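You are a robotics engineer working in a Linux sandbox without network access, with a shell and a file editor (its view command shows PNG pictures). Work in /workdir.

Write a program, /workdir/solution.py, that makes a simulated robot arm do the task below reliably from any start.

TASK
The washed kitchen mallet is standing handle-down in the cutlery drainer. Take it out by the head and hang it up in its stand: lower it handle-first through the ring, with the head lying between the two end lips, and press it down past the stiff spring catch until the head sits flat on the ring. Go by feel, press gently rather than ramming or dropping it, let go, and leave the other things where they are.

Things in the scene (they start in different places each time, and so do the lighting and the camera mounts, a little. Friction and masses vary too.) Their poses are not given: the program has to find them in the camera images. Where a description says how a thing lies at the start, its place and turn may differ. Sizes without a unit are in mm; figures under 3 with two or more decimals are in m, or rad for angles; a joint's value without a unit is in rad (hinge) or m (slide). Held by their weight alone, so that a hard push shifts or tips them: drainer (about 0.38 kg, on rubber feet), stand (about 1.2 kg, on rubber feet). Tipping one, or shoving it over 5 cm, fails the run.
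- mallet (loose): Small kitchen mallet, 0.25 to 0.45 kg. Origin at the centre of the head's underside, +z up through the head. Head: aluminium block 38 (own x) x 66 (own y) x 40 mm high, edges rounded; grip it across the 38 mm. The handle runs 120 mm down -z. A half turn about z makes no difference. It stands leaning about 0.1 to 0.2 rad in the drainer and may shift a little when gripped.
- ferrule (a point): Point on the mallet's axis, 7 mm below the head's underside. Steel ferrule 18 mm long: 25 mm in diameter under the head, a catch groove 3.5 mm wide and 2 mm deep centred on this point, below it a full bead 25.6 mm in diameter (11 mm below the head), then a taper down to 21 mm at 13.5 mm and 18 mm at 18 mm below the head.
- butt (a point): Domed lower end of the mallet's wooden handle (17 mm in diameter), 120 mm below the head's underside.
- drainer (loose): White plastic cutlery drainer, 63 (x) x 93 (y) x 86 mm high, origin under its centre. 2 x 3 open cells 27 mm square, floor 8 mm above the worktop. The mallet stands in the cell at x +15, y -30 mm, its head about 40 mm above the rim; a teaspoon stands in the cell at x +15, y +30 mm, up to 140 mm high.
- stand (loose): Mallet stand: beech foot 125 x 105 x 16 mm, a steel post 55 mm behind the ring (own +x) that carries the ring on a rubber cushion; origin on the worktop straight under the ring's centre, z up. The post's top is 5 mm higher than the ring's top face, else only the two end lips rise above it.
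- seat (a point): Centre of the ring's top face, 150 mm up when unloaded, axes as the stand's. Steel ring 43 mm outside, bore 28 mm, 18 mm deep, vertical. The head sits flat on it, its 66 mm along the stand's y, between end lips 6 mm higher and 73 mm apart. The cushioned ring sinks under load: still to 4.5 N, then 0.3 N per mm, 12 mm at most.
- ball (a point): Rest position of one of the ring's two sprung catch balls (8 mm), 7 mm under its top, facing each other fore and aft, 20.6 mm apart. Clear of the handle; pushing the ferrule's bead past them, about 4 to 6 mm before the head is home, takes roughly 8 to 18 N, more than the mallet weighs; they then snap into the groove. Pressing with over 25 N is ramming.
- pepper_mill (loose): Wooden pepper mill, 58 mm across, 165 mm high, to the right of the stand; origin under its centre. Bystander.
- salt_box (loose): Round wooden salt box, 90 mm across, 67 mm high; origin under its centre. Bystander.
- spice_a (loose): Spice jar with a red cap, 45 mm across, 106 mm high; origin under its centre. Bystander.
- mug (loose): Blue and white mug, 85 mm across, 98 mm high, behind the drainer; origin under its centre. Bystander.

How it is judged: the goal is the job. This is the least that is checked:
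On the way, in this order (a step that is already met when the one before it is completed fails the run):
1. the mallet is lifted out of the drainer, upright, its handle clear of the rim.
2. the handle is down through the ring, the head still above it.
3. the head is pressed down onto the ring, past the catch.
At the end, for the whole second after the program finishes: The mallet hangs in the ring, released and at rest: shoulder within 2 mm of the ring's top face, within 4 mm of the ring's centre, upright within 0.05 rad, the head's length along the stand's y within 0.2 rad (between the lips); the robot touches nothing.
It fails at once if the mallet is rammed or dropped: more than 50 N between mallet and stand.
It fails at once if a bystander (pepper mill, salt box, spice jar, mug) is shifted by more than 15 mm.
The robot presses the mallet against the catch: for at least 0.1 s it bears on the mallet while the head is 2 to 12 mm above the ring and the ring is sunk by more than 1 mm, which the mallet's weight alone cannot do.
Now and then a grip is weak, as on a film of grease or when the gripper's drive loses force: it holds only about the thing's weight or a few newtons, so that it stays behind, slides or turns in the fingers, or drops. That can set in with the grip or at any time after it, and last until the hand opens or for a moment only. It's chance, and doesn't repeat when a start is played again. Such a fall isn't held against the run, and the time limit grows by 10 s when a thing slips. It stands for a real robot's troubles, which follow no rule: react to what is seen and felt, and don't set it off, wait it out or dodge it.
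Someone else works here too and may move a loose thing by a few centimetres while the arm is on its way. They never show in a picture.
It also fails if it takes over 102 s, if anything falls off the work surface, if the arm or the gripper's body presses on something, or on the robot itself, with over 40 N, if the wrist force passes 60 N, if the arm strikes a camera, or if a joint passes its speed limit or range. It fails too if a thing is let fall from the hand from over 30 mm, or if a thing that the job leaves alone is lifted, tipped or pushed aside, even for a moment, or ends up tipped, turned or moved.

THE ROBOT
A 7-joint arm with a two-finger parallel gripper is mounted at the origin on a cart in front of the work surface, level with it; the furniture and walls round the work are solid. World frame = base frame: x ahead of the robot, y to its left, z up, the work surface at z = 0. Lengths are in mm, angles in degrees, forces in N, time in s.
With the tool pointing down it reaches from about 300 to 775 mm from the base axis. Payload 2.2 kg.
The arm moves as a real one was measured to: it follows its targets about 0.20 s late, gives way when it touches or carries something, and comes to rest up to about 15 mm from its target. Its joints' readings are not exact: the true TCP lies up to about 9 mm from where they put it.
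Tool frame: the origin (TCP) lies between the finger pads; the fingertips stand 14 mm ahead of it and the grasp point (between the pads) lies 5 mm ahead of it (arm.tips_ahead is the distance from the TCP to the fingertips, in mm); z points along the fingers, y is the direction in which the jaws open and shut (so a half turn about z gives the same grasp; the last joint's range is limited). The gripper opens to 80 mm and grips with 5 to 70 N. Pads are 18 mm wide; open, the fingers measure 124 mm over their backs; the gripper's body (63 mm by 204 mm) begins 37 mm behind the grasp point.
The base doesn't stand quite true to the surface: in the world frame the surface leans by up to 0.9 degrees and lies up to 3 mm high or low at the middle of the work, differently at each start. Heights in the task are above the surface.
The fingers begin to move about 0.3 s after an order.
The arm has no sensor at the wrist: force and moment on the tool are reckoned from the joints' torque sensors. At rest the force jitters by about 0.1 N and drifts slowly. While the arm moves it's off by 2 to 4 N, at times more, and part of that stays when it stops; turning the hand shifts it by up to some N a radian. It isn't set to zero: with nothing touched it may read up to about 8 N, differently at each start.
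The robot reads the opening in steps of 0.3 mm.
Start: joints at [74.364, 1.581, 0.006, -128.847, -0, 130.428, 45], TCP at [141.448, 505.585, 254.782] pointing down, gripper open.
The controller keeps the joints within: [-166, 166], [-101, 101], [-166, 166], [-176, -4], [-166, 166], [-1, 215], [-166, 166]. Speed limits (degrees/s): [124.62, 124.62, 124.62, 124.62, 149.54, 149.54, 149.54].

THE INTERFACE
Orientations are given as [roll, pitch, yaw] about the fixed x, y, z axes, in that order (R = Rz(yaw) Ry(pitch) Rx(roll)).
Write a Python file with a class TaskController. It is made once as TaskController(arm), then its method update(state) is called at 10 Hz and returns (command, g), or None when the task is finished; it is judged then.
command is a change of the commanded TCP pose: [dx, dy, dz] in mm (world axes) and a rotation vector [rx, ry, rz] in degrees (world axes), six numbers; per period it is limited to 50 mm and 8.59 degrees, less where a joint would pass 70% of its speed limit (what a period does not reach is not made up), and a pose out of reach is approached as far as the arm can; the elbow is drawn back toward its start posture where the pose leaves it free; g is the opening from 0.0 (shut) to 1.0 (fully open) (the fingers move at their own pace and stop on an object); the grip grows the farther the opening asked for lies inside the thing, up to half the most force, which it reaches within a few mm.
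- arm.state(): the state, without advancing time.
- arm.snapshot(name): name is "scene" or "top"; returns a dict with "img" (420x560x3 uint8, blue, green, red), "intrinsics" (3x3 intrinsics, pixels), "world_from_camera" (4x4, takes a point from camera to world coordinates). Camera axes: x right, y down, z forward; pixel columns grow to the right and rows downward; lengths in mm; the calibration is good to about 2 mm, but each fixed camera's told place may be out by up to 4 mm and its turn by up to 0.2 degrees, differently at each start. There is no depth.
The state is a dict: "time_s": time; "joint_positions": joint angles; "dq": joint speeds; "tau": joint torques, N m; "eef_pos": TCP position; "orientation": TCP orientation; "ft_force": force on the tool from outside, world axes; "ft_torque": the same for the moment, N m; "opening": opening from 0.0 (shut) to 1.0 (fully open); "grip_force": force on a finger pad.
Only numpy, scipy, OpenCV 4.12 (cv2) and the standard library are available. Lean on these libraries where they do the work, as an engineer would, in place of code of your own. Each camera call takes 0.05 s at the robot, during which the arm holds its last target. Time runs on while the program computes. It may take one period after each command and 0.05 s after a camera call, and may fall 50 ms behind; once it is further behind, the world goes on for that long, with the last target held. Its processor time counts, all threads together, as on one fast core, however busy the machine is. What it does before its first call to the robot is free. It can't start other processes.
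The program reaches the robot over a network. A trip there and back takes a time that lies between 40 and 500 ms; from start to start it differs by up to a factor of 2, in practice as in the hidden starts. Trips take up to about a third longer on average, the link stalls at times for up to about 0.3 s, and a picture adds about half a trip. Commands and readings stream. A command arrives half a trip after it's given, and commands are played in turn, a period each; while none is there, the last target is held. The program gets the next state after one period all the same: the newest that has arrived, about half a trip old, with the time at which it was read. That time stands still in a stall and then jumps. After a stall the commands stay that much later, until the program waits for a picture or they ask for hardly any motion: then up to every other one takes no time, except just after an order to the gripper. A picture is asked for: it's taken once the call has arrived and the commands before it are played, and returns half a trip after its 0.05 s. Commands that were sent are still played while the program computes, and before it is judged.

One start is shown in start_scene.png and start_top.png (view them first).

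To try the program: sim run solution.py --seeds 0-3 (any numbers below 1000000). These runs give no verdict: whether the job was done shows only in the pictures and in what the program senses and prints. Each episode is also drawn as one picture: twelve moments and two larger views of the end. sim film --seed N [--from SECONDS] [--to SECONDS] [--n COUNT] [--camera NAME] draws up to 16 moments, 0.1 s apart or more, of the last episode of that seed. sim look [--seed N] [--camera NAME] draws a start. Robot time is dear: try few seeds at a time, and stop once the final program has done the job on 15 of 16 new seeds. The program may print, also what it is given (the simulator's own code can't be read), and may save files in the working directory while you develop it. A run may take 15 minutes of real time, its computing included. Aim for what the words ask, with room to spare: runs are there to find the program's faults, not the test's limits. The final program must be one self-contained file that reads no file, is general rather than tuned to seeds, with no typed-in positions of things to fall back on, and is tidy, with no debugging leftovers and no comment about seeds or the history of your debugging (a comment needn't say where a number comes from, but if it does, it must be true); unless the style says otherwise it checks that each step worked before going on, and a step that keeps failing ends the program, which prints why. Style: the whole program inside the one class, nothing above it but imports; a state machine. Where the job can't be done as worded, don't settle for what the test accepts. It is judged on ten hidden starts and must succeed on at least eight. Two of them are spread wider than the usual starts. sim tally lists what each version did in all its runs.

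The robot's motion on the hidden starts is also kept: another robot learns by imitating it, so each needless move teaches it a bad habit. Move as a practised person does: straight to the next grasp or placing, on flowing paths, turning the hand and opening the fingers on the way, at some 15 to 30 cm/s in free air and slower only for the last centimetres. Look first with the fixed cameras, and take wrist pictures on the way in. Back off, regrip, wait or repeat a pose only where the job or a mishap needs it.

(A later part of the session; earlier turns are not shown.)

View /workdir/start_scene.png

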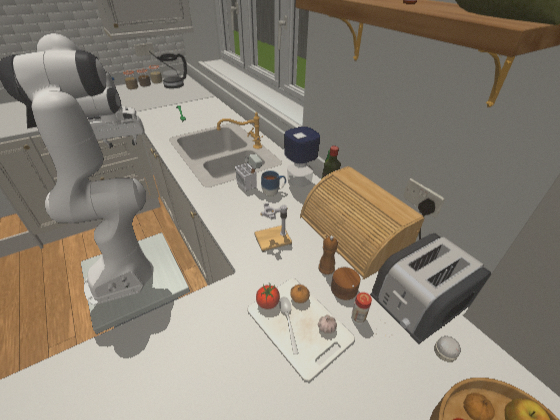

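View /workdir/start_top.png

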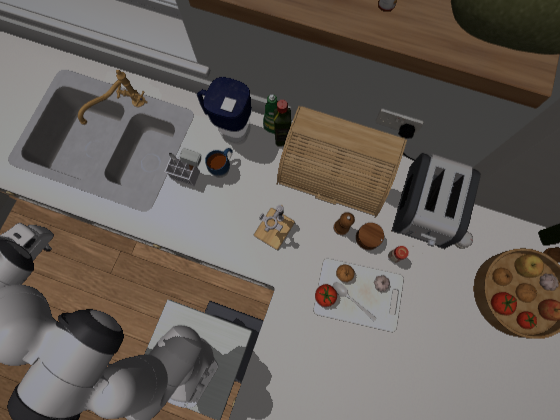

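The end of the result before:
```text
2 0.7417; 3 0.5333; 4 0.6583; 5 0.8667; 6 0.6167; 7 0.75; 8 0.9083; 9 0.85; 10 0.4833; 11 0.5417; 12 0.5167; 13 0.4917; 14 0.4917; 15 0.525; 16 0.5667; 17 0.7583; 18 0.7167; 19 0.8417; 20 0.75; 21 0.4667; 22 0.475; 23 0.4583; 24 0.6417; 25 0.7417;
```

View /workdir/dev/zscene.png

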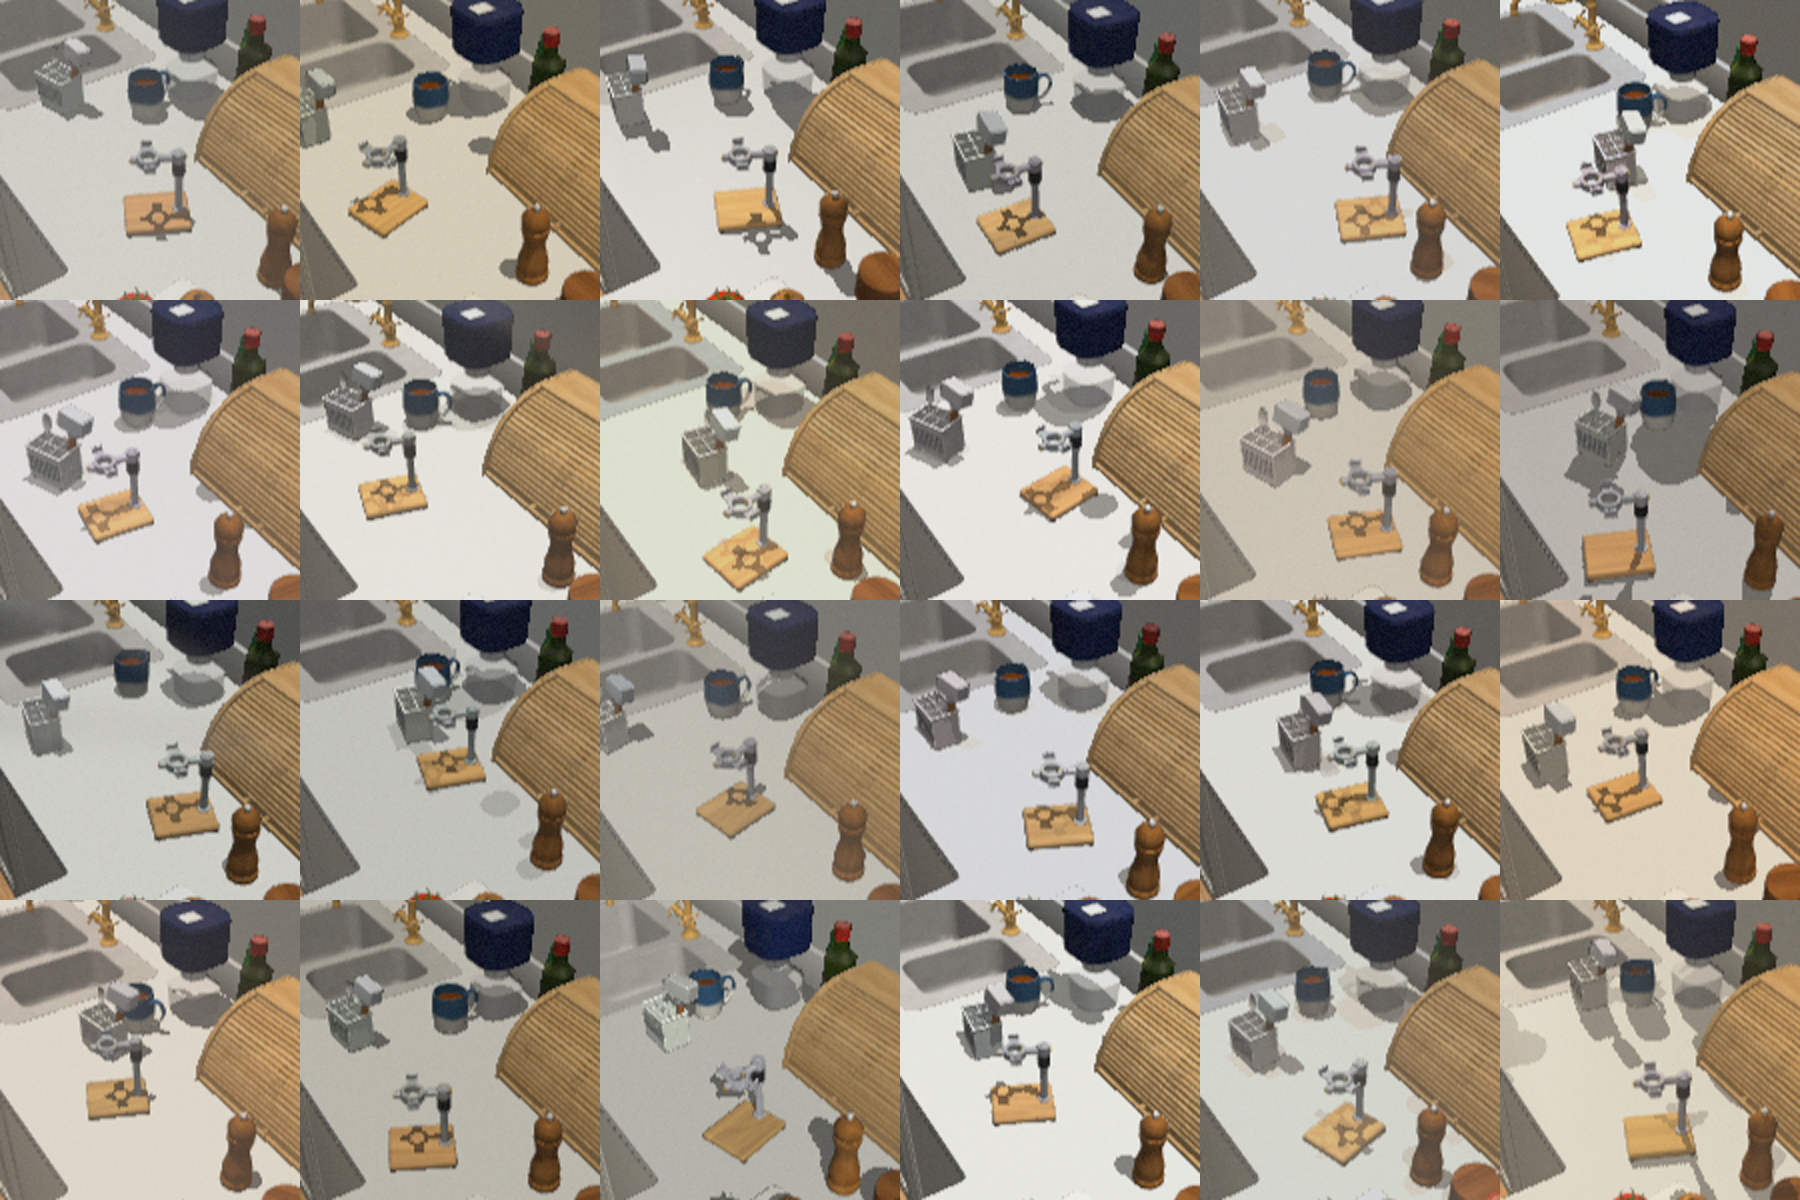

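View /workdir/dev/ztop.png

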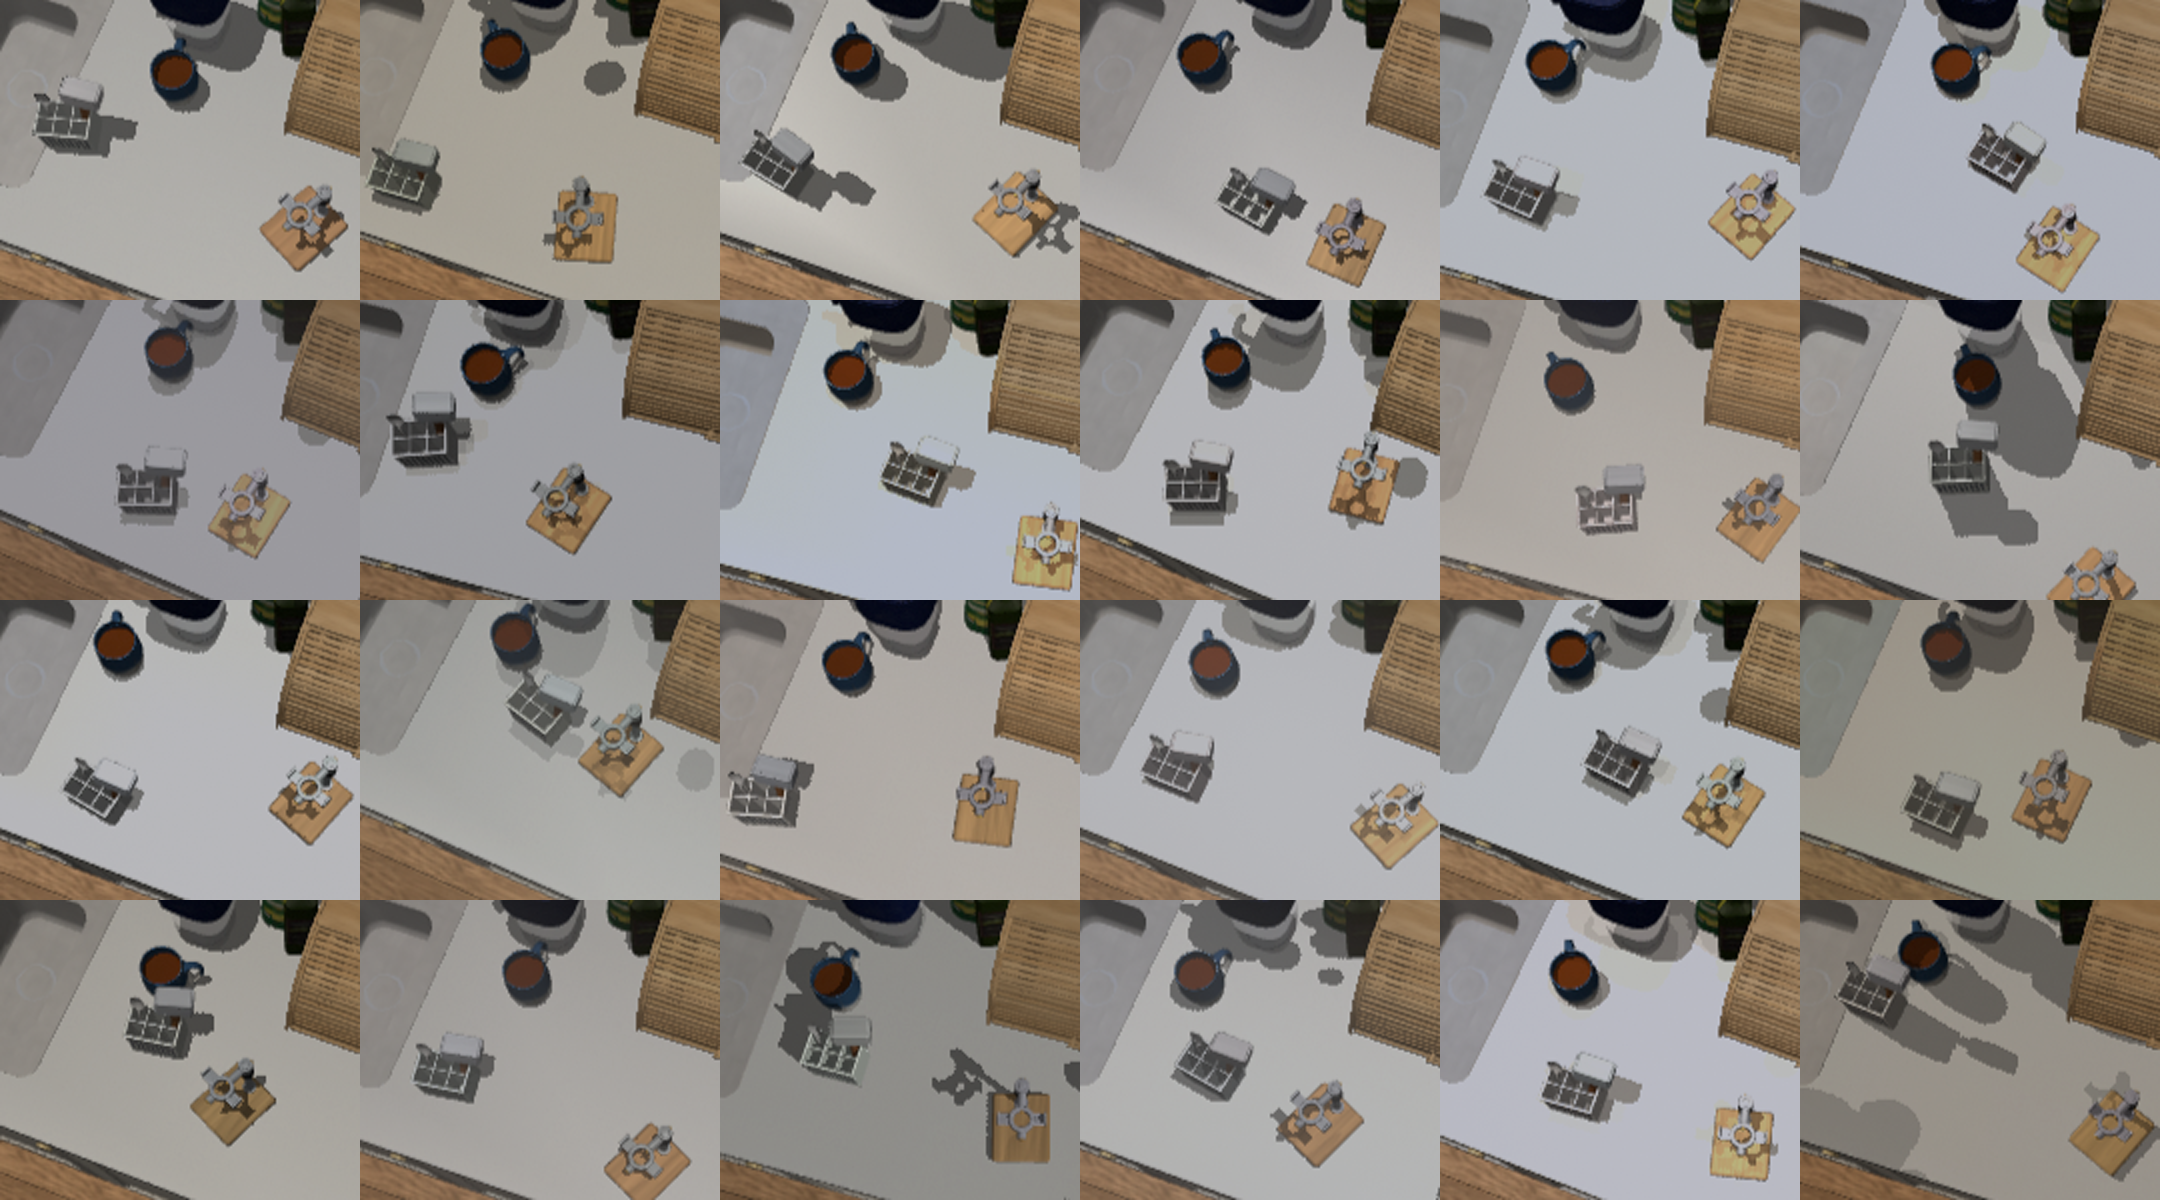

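```bash
cd /workdir; cat > dev/z2.py <<'E'
import pickle,cv2,numpy as np
C={3:((229+8,203),(140+86,120+50*2)),}
def crop(i,n,cx,cy,r=28,f=8):
    d=pickle.load(open(f'dev/g{i}.pkl','rb'))
    return cv2.resize(d[n]['img'][cy-r:cy+r,cx-r:cx+r],None,fx=f,fy=f,interpolation=cv2.INTER_NEAREST)
r1=[crop(6,'scene',229,203),crop(6,'top',216,211),crop(9,'scene',222,188),crop(9,'top',198,209)]
r2=[crop(19,'scene',260,242,32,7),crop(14,'top',272,222),crop(1,'scene',244,218,32,7),crop(1,'top',251,229)]
r3=[crop(2,'scene',272,225,32,7),crop(2,'top',288,228),crop(20,'scene',272,231,32,7),crop(20,'top',290,229)]
cv2.imwrite('dev/z.png',np.vstack([np.hstack(r) for r in (r1,r2,r3)]))
E
python3 dev/z2.py
```

View /workdir/dev/z.png

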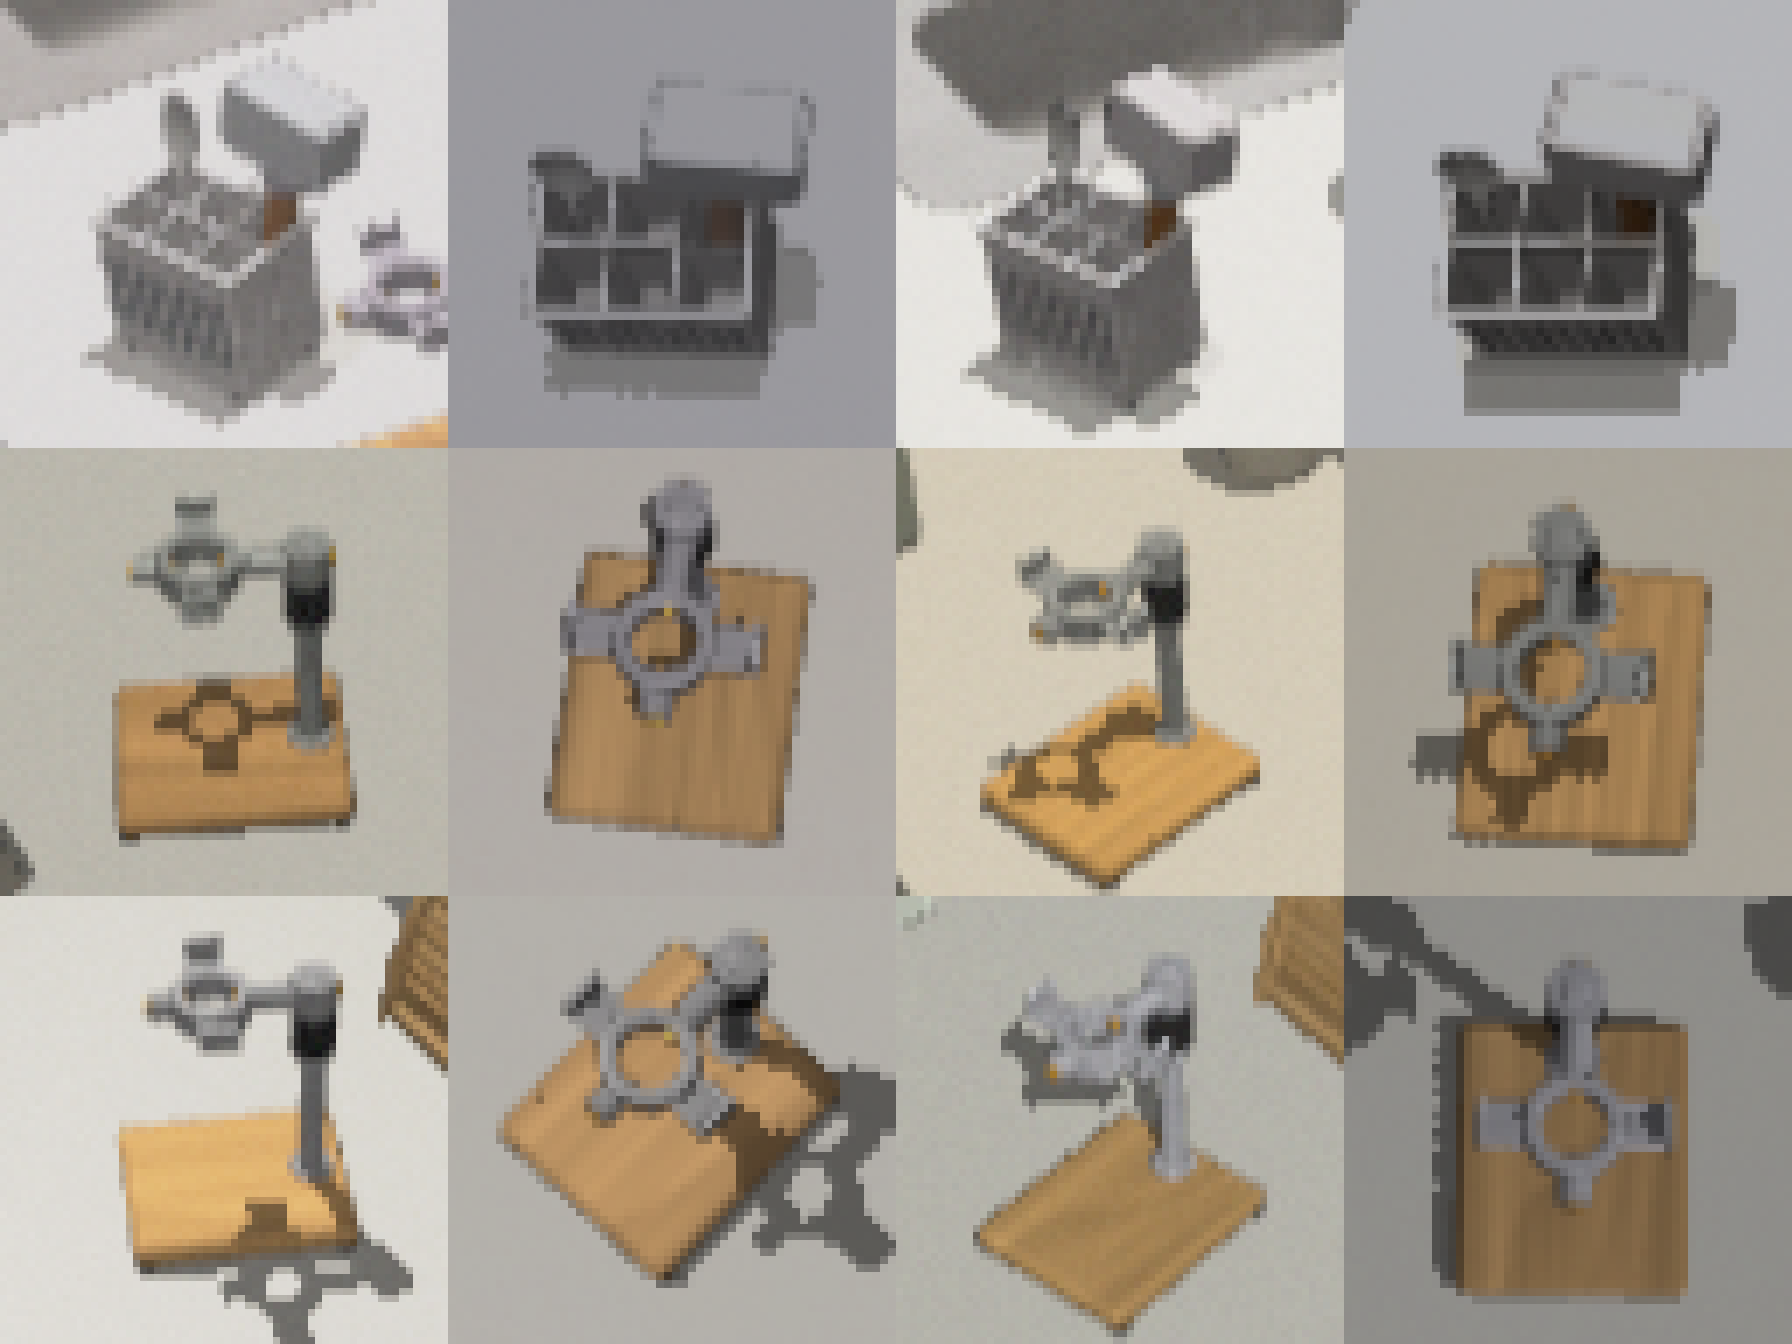

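```bash
cd /workdir; cat > dev/vis.py <<'E'
import numpy as np, cv2, pickle, time
from scipy.spatial.transform import Rotation as Rot
cv2.setNumThreads(1)
class V:
    SUB=4
    BLUR=0.5
    @staticmethod
    def pose(p, r=(0,0,0)):
        T=np.eye(4); T[:3,:3]=Rot.from_rotvec(r).as_matrix(); T[:3,3]=p; return T
    @staticmethod
    def prism(outline, z0, z1, material, layer, top=None):
        """faces (corners, normal, material, layer)"""
        lo=np.c_[outline,np.full(len(outline),z0)]; hi=np.c_[outline if top is None else top,np.full(len(outline),z1)]
        polys=[hi,lo[::-1]]+[np.array([lo[i-1],lo[i],hi[i],hi[i-1]]) for i in range(len(lo))]
        return [(p,material,layer) for p in polys]
    @classmethod
    def box(c,x0,x1,y0,y1,z0,z1,material,layer):
        return c.prism(np.array([[x0,y0],[x1,y0],[x1,y1],[x0,y1]],float),z0,z1,material,layer)
    @staticmethod
    def circle(r,x=0,n=12):
        a=np.arange(n)*2*np.pi/n
        return np.c_[x+r*np.cos(a),r*np.sin(a)]*1.0
    @staticmethod
    def mesh(faces):
        n=np.array([np.cross(p[1]-p[0],p[2]-p[1]) for p,_,_ in faces]); n/=np.linalg.norm(n,axis=1)[:,None]
        ends=np.cumsum([len(p) for p,_,_ in faces])
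        keys=[(m,*np.round(1.3*v).astype(int)) for (_,m,_),v in zip(faces,n)]
        groups=sorted(set(keys))
        return dict(pts=np.vstack([p for p,_,_ in faces]),span=list(zip(np.r_[0,ends[:-1]].tolist(),ends.tolist())),normal=n,
          centre=np.array([p.mean(0) for p,_,_ in faces]),layer=np.array([l for _,_,l in faces]),
          group=[groups.index(k) for k in keys],material=[g[0] for g in groups])
    G=dict(fx=10,fz=3,post=7,fl=11,flz=20,cr=11,c0=108,c1=131,cap=12,aw=7,a0=137,a1=148,ww=10,w0=141,w1=149,lip=41,pl=33,pw=5,px=55)
    @classmethod
    def stand_mesh(c,**k):
        g={**c.G,**k}; g=type('g',(),g)
        f=c.box(g.fx-62.5,g.fx+62.5,-52.5,52.5,g.fz,16,'beech',0)
        f+=c.prism(c.circle(g.fl,g.px),16,g.flz,'post',1)+c.prism(c.circle(g.post,g.px),g.flz,g.c0,'post',2)
        f+=c.prism(c.circle(g.cr,g.px),g.c0,g.c1,'rubber',3)+c.prism(c.circle(g.cap,g.px),g.c1,155,'steel',4)
        f+=c.box(21,45,-g.aw,g.aw,g.a0,g.a1,'steel',4)+c.box(-g.pl,-21,-g.pw,g.pw,143-g.pw,143+g.pw,'steel',4)
        o,i=c.circle(21.7),c.circle(14.2)
        for k in range(12):
            s=c.prism(np.array([i[k-1],o[k-1],o[k],i[k]]),132,150,'steel',4)
            f+=[(s[0][0],'steel',5),s[2],s[4]]
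        for a,b in ((20,36.5),(-36.5,-20)): f+=c.box(-g.ww,g.ww,a,b,g.w0,g.w1,'steel',4)
        for a,b in ((36.5,g.lip),(-g.lip,-36.5)): f+=c.box(-g.ww,g.ww,a,b,g.w0,156,'steel',6)
        return c.mesh(f)
    @classmethod
    def drainer_mesh(c):
        f=[x for x in c.box(-31.5,31.5,-46.5,46.5,1,86,'wall',3)[2:]]
        f+=[(c.box(-31.5,31.5,-46.5,46.5,1,86,'cell',0)[0])]
        for x in (-30,0,30): f+=c.box(x-1.5,x+1.5,-46.5,46.5,80,86,'rim',1)[:1]
        for y in (-45,-15,15,45): f+=c.box(-31.5,31.5,y-1.5,y+1.5,80,86,'rim',1)[:1]
        return c.mesh(f)
    @classmethod
    def mallet_mesh(c,length=120,ch=3):
        def outline(a,b,k): return np.array([[a,-b+k],[a,b-k],[a-k,b],[-a+k,b],[-a,b-k],[-a,-b+k],[-a+k,-b],[a-k,-b]],float)
        full,small=outline(19,33,ch),outline(19-ch,33-ch,1)
        f=c.prism(small,0,ch,'alu',7,full)[1:]+c.prism(full,ch,40-ch,'alu',7)[2:]
        t=c.prism(full,40-ch,40,'alu',7,small); f+=t[:1]+t[2:]
        f+=c.prism(c.circle(12.5),-13,0,'ferrule',6)[2:]+c.prism(c.circle(9),-18,-13,'ferrule',5,c.circle(12.5))[2:]
        f+=c.prism(c.circle(8.6),-length+(6 if length==120 else 0),-18,'wood',4)[1:]
        if length==120: f+=c.prism(c.circle(3.5),-120,-114,'wood',4,c.circle(8.6))[1:]
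        return c.mesh(f)
    @staticmethod
    def view(snap):
        T=snap['world_from_camera']
        return dict(img=snap['img'],P=snap['intrinsics']@np.linalg.inv(T)[:3],eye=T[:3,3])
    @staticmethod
    def project(view,pts):
        q=np.asarray(pts)@view['P'][:,:3].T+view['P'][:,3]
        return q[...,:2]/q[...,2:]
    def polygons(s,view,parts,shift,corner):
        out=[];keys=[];base=0
        for m,T in parts:
            uv=s.project(view,m['pts']@T[:3,:3].T+T[:3,3])+shift-corner
            uv=np.round(((uv+.5)*s.SUB-.5)*16).astype(np.int32)
            ray=(view['eye']-T[:3,3])@T[:3,:3]-m['centre']
            seen=np.flatnonzero((ray*m['normal']).sum(1)>0)
            keys.append(m['layer'][seen]*1e4-np.linalg.norm(ray[seen],axis=1))
            out+=[(uv[m['span'][i][0]:m['span'][i][1]],base+m['group'][i]) for i in seen]
            base+=len(m['material'])
        return [out[i] for i in np.argsort(np.concatenate(keys))]
    def paint(s,canvas,polys,colours):
        canvas=canvas.copy()
        for p,g in polys: cv2.fillConvexPoly(canvas,p,colours[g],cv2.LINE_8,4)
        return canvas
    def soften(s,canvas):
        return cv2.GaussianBlur(cv2.resize(canvas,None,fx=1/s.SUB,fy=1/s.SUB,interpolation=cv2.INTER_AREA).astype(np.float32),(3,3),s.BLUR)
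    MIX=np.array([[.33,-.9,-.5],[.34,0,1],[.33,.9,-.5]],np.float32)
    def linearise(s,view,scene,x,step,name,wide,jac=True):
        parts,shift=scene(x,name)
        uv=np.vstack([s.project(view,m['pts']@T[:3,:3].T+T[:3,3]) for m,T in parts])+shift
        lo=np.clip(np.floor(uv.min(0)).astype(int)-6,0,[550,410]); hi=np.clip(np.ceil(uv.max(0)).astype(int)+7,lo+8,[560,420])
        img=view['img'][lo[1]:hi[1],lo[0]:hi[0]].astype(np.float32); h,w=img.shape[:2]
        mats=np.array([k for m,_ in parts for k in m['material']]); G=len(mats)
        polys=s.polygons(view,parts,shift,lo)
        lab=s.paint(np.full((h*s.SUB,w*s.SUB),G,np.uint8),polys,range(G))
        pix=(np.arange(h*s.SUB)//s.SUB)[:,None]*w+np.arange(w*s.SUB)//s.SUB
        cov=np.bincount((pix*(G+1)+lab).ravel(),minlength=h*w*(G+1)).reshape(h,w,G+1).astype(np.float32)/s.SUB**2
        cov=cv2.GaussianBlur(cov,(3,3),s.BLUR)
        alpha=1-cov[...,G]
        near=cv2.dilate((alpha>.2).astype(np.uint8),np.ones((5,5),np.uint8))>0
        out=(alpha<.01).astype(np.float32) if not wide else (~near).astype(np.float32)
        sg=4 if wide else 1.5
        med=np.median(img[~near],0)
        bg=(cv2.GaussianBlur(img*out[...,None],(0,0),sg)+1e-3*med)/(cv2.GaussianBlur(out,(0,0),sg)[...,None]+1e-3)
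        A=cov[near][:,:G]; y=img[near]-bg[near]*cov[near][:,G:]
        same=(mats[:,None]==mats).astype(float); L=np.eye(G)-same/same.sum(1)
        wt=np.ones(len(A))
        for _ in range(3):
            Aw=A.T*wt
            C=np.linalg.solve(Aw@A+(1. if wide else .3)*L+1e-4*np.eye(G),Aw@y)
            r=(y-A@C)@s.MIX
            e=(r**2).sum(1)/(30 if wide else 15)**2
            wt=1/(1+e)
        cost=np.log1p(e).sum()
        flat=np.log1p((((img[near]-np.median(img[near],0))@s.MIX)**2).sum(1)/(30 if wide else 15)**2).sum()
        cols=np.clip(C,0,255).tolist()
        canvas=cv2.resize(bg.astype(np.uint8),None,fx=s.SUB,fy=s.SUB,interpolation=cv2.INTER_NEAREST)
        s.dbg[name]=(img,s.soften(s.paint(canvas,polys,cols)),polys,dict(zip(range(G),zip(mats,C,A.sum(0)))))
        if not jac: return cost,flat
        J=np.zeros((r.size,len(x)))
        for i in np.flatnonzero(step):
            d=np.zeros(len(x)); d[i]=step[i]
            a,b=(s.soften(s.paint(canvas,s.polygons(view,*scene(x+k*d,name),lo),cols))[near] for k in (1,-1))
            J[:,i]=((a-b)@s.MIX).ravel()/(2*step[i])
        Jw=J.T*np.repeat(wt,3)/s.NOISE**2
        return Jw@J,Jw@r.ravel(),cost,flat
    NOISE=25.
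    dbg={}
    def fit(s,views,scene,x0,cov,step,start=None,plan=(1,1,1,0,0,0,0)):
        x=np.array(x0 if start is None else start,float); info=np.linalg.inv(cov)
        for wide in plan:
            H=info.copy(); g=info@(x0-x); cost=flat=0
            for n,v in views.items():
                a,b,c,f=s.linearise(v,scene,x,step*(1.5 if wide else 1),n,wide); H+=a; g+=b; cost+=c; flat+=f
            dx=np.linalg.solve(H,g); x+=dx*(1.5 if wide else 1.2)
        return x,np.linalg.inv(H),cost/flat
    GRID=3.; ORG=np.array([250.,-450.]); SIZE=(190,310)
    def rectify(s,view,feat,z):
        M=view['P']@np.array([[s.GRID,0,s.ORG[0]],[0,s.GRID,s.ORG[1]],[0,0,z],[0,0,1]])
        return cv2.warpPerspective(feat,M,s.SIZE,flags=cv2.INTER_LINEAR|cv2.WARP_INVERSE_MAP)
    def search(s,planes,pattern,radius):
        n=int(radius/s.GRID); u,v=np.meshgrid(*[np.arange(-n,n+1)*s.GRID]*2)
        best=(-9,)
        for yaw in np.radians(np.arange(-90,90,6)):
            k=pattern(u*np.cos(yaw)+v*np.sin(yaw),v*np.cos(yaw)-u*np.sin(yaw)).astype(np.float32)
            sc=sum(cv2.filter2D(p,-1,k) for p in planes)
            _,m,_,at=cv2.minMaxLoc(sc)
            if m>best[0]: best=(m,*(s.ORG+np.array(at)*s.GRID),yaw)
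        return best
    @staticmethod
    def contrast(a,b): return a/a.sum()-b/b.sum()
    def find_stand(s,views):
        pl=[]
        for v in views.values():
            im=v['img'].astype(np.float32); ch=(im[...,2]-im[...,0])/(im[...,2]+im[...,0]+10)
            pl.append(s.rectify(v,np.clip((ch-.1)/.12,0,1),16))
        def pat(x,y):
            d=np.maximum(abs(x)-62.5,abs(y)-52.5); return s.contrast((d<0)&(d>-25),(d>0)&(d<20))
        return s.search(pl,pat,110)
    def find_drainer(s,views):
        v=views['top']; g=np.log(cv2.cvtColor(v['img'],cv2.COLOR_BGR2GRAY).astype(np.float32)+20)
        ridge=np.minimum(cv2.morphologyEx(g,cv2.MORPH_TOPHAT,np.ones((4,4),np.uint8)),.4)
        def pat(x,y):
            d=np.minimum(abs((x+15)%30-15),abs(y%30-15)); ins=(abs(x)<33)&(abs(y)<48)
            return s.contrast(ins*np.clip(1-d/4,0,1),ins*(d>6)*1.)
        return s.search([s.rectify(v,ridge,86)],pat,60)
    def show(s,f=7):
        t=[]
        for n,(img,mod,polys,_) in s.dbg.items():
            for a in (img,mod):
                c=np.zeros((72,60,3),np.uint8); a=np.clip(a,0,255)[:72,:60]; c[:a.shape[0],:a.shape[1]]=a
                t.append(cv2.resize(c,None,fx=f,fy=f,interpolation=cv2.INTER_NEAREST))
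        return np.hstack(t)
def load(i):
    d=pickle.load(open(f'/workdir/dev/g{i}.pkl','rb')); return {n:V.view(d[n]) for n in ('scene','top')}
E
cat > dev/t1.py <<'E'
from vis import *
np.set_printoptions(precision=2,suppress=True,linewidth=200)
s=V(); SM=s.stand_mesh(); DM=s.drainer_mesh(); MM=s.mallet_mesh(42)
sh=lambda x,n: x[0:2] if n=='scene' else x[2:4]
def stand(x,n): return [(SM,s.pose(x[4:7],(0,0,x[7])))],sh(x,n)
def drainer(x,n):
    D=s.pose(x[4:7],(0,0,x[7]))
    M=D@s.pose((15+x[8],-30+x[9],86),(-x[11],x[10],0))@s.pose((0,0,42),(0,0,x[12]))
    return [(DM,D),(MM,M)],sh(x,n)
if __name__=='__main__':
  R=[];R2=[];res={}
  for i in range(26):
    v=load(i); t=time.time(); a=s.find_stand(v); b=s.find_drainer(v); t1=time.time()
    x,c,q=s.fit(v,stand,np.r_[0,0,0,0,a[1]-10*np.cos(a[3]),a[2]-10*np.sin(a[3]),0,a[3]],np.diag(np.r_[[1]*4,20,20,3,.2]**2),np.r_[[.4]*4,1.5,1.5,1.5,.03]); t2=time.time()
    R.append(s.show(4))
    y,c,p=s.fit(v,drainer,np.r_[0,0,0,0,b[1],b[2],0,b[3],4,0,.12,0,0],np.diag(np.r_[[1]*4,20,20,3,.2,3,3,.1,.1,.2]**2),np.r_[[.4]*4,1.5,1.5,1.5,.03,1.5,1.5,.03,.03,.05])
    R2.append(s.show(4)); res[i]=(x,y)
    print(i,'%.2f %.2f'%(a[0],b[0]),x,'%.2f'%q,y,'%.2f'%p,np.array([t1-t,t2-t1,time.time()-t2]))
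  pickle.dump(res,open('res.pkl','wb'))
  cv2.imwrite('z.png',np.vstack([np.hstack([R[i],R2[i]]) for i in (0,1,3,6,13,20)]))
E
cd dev; OMP_NUM_THREADS=1 OPENBLAS_NUM_THREADS=1 python3 t1.py
```

View /workdir/dev/z.png

```text
0 1.47 0.18 [  -0.64    0.13    0.4     0.06  513.3  -147.28    1.29   -0.49] 0.27 [ -0.19   0.08   0.29   0.13 548.75 295.15  -0.89  -1.47   5.53  -3.74   0.04   0.01   0.19] 0.52 [0.65 0.42 0.55]
1 1.47 0.16 [  0.46   0.26  -0.57   0.96 441.95 -42.63  -1.32   0.26] 0.26 [  -0.01   -0.02    0.95    1.17  582.32 -314.55   -5.17    1.22    1.94   -3.17    0.16    0.08   -0.29] 0.57 [0.64 0.42 0.63]
2 1.43 0.18 [  -0.54   -0.45    0.75   -1.19  509.59 -138.24   -2.79   -0.42] 0.24 [ -0.62   0.25   0.66  -0.52 725.32 284.9   -2.05   1.3   -0.04   0.12   0.11   0.08   0.19] 0.40 [0.63 0.42 0.6 ]
3 1.46 0.20 [   1.01   -0.62    0.76   -1.45  433.63 -114.22   -5.86   -0.03] 0.28 [ -0.     0.57   0.19   0.47 453.47  69.18  -2.98  -0.14   4.36  -3.92   0.13  -0.08   0.06] 0.25 [0.64 0.43 0.57]
4 1.52 0.21 [   0.22   -0.68    0.51   -0.04  541.92 -174.17   -3.16   -0.44] 0.26 [ -1.1   -1.22   0.16  -0.64 459.49 188.77   3.27  -0.14   6.91   4.85   0.13  -0.04   0.1 ] 0.32 [0.66 0.43 0.56]
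5 1.44 0.19 [  0.49  -0.29   0.09  -0.18 439.43 -95.61  -1.54  -0.28] 0.26 [  0.39  -0.22   1.13   0.44 570.43  52.95  -3.52  -0.23   5.21  -5.64   0.11  -0.12  -0.02] 0.34 [0.64 0.44 0.57]
6 1.36 0.13 [ -0.78  -0.32   0.3    1.16 477.64 -75.08  -1.33  -0.15] 0.27 [  -0.85   -1.42    1.13    1.55  569.29 -317.73   -8.92    1.37   -0.48    0.34    0.17   -0.1    -0.05] 0.52 [0.58 0.36 0.52]
7 1.43 0.23 [  0.29  -0.21   0.11  -1.23 470.39  -8.02  -0.27  -0.32] 0.26 [   1.      0.29   -0.46    0.7   579.88 -455.19   -5.93   -0.21    3.76    4.93    0.06    0.17    0.19] 0.48 [0.44 0.34 0.66]
8 1.57 0.20 [   0.89    0.16    0.64    0.83  469.16 -217.12    0.      0.12] 0.30 [ -1.06  -0.51  -0.15  -0.34 745.68 235.15   1.57   0.59   4.25  -5.6    0.02  -0.16  -0.52] 0.37 [0.54 0.34 0.44]
9 1.48 0.21 [ -0.59   0.36   1.21  -0.38 565.18 -87.51  -0.39   0.12] 0.33 [   0.49    0.33    0.15    1.3   582.49 -457.58   -2.41   -0.23    4.12    4.85    0.06    0.26    0.18] 0.50 [0.47 0.33 0.68]
10 1.52 0.13 [   0.52   -1.23    0.86    0.11  517.37 -197.28   -4.15   -0.38] 0.24 [ -1.02  -1.2    0.5    0.69 680.39 224.08  -0.2   -1.57   6.27   3.65   0.18   0.02   0.04] 0.31 [0.53 0.41 0.5 ]
11 1.45 0.19 [   0.64    0.93   -0.4    -0.7   396.15 -177.16    3.43   -0.4 ] 0.24 [ -0.23  -0.2    0.41  -0.07 736.89 164.2   -1.31  -1.45   7.07  -9.08   0.02   0.12  -0.11] 0.43 [0.54 0.37 0.4 ]
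12 1.40 0.23 [   0.75    0.42    0.12   -0.22  551.48 -166.25   -0.9    -0.35] 0.28 [ -0.    -1.21   1.96   0.8  426.86 170.31  -4.64  -0.19   5.29   0.48   0.14  -0.07   0.15] 0.28 [0.48 0.33 0.43]
13 1.42 0.18 [ -0.93  -0.3   -0.57  -0.61 581.31 -38.05  -1.01  -0.3 ] 0.25 [ -0.48  -1.56   1.05  -0.39 587.28  97.99  -0.69  -0.25   4.77   1.82   0.15  -0.04   0.19] 0.40 [0.43 0.34 0.42]
14 1.50 0.19 [  1.56   0.38   1.47  -0.15 521.11 -81.78  -0.81   0.19] 0.21 [ -2.65  -1.62   1.18   0.95 425.37 265.08  -6.05   0.23   3.13  -0.72   0.15  -0.04  -0.06] 0.38 [0.5  0.37 0.49]
15 1.26 0.19 [   1.1    -0.07   -0.12   -0.41  513.36 -172.32   -4.29   -0.47] 0.27 [ -0.77  -2.01   1.69   0.57 464.34 195.19  -3.11  -0.02   6.12   0.56   0.13  -0.04   0.15] 0.30 [0.5  0.33 0.44]
16 1.53 0.20 [   1.25   -1.17    1.89    0.21  518.52 -106.13   -4.89   -0.22] 0.28 [   1.69   -1.16   -0.44    2.13  583.39 -430.27   -2.61   -0.18   -0.06   -1.97    0.17    0.02   -0.09] 0.43 [0.47 0.37 0.54]
17 1.50 0.17 [  0.5   -0.87   0.02  -0.27 500.65 -57.23  -1.78  -0.1 ] 0.26 [ -1.17   0.15  -0.5   -0.25 746.76 249.31   0.39   0.88  -2.45  -0.94   0.24   0.16  -0.22] 0.37 [0.49 0.33 0.48]
18 1.34 0.18 [  0.69   0.43  -0.7    0.01 496.05 -16.    -0.21  -0.43] 0.26 [  0.08   0.18   1.13  -0.28 591.43 145.19   1.28  -1.43   3.61   1.37   0.05  -0.08  -0.03] 0.61 [0.51 0.33 0.45]
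19 1.21 0.20 [   0.24    1.18    0.24   -1.15  425.34 -155.5    -2.96   -0.45] 0.24 [   1.21   -1.72    1.55    2.26  578.28 -447.79   -5.28   -0.18   -1.28   -1.91    0.14    0.23    0.08] 0.43 [0.46 0.29 0.53]
20 1.57 0.30 [   0.26   -0.49   -0.05   -0.22  489.61 -180.08   -0.54    0.27] 0.25 [  0.18  -0.82  -0.56  -0.35 526.48 170.53  -0.19   0.     4.36  -2.6    0.16  -0.04   0.25] 0.39 [0.48 0.31 0.4 ]
21 1.42 0.16 [  0.19  -0.47   0.84  -0.33 486.53 -59.97  -0.2   -0.43] 0.28 [  0.03  -1.17   0.87  -0.26 509.92 131.69   1.14  -0.16   6.7    2.35   0.16  -0.02   0.11] 0.33 [0.42 0.29 0.39]
22 1.47 0.21 [  -0.2     0.44    0.86    0.05  487.73 -175.59   -3.57    0.26] 0.28 [  0.04  -0.81   0.7    1.03 685.59 236.35  -5.03   1.44   6.19  -0.48   0.18  -0.08   0.17] 0.50 [0.42 0.29 0.4 ]
23 1.55 0.20 [   0.57    0.03    1.87   -0.22  484.21 -193.85    0.1    -0.41] 0.21 [ -1.19  -0.75   0.22  -0.69 591.18 258.28   1.34  -0.14   5.97   4.81   0.12   0.01   0.  ] 0.37 [0.46 0.33 0.41]
24 1.27 0.20 [   0.55    0.7    -0.46   -0.09  520.11 -136.26   -3.75    0.21] 0.31 [ -1.92  -0.29  -0.61   1.45 724.69 222.55  -2.18   1.     1.36  -5.14   0.27   0.05  -0.24] 0.47 [0.55 0.35 0.51]
25 1.42 0.16 [  1.14   0.13  -0.26  -1.21 493.69 -97.97  -0.87  -0.18] 0.27 [  0.57   0.44  -0.68  -0.09 581.68  91.54   2.12   0.28   3.75  -2.62   0.18  -0.11   0.09] 0.32 [0.55 0.41 0.55]
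```

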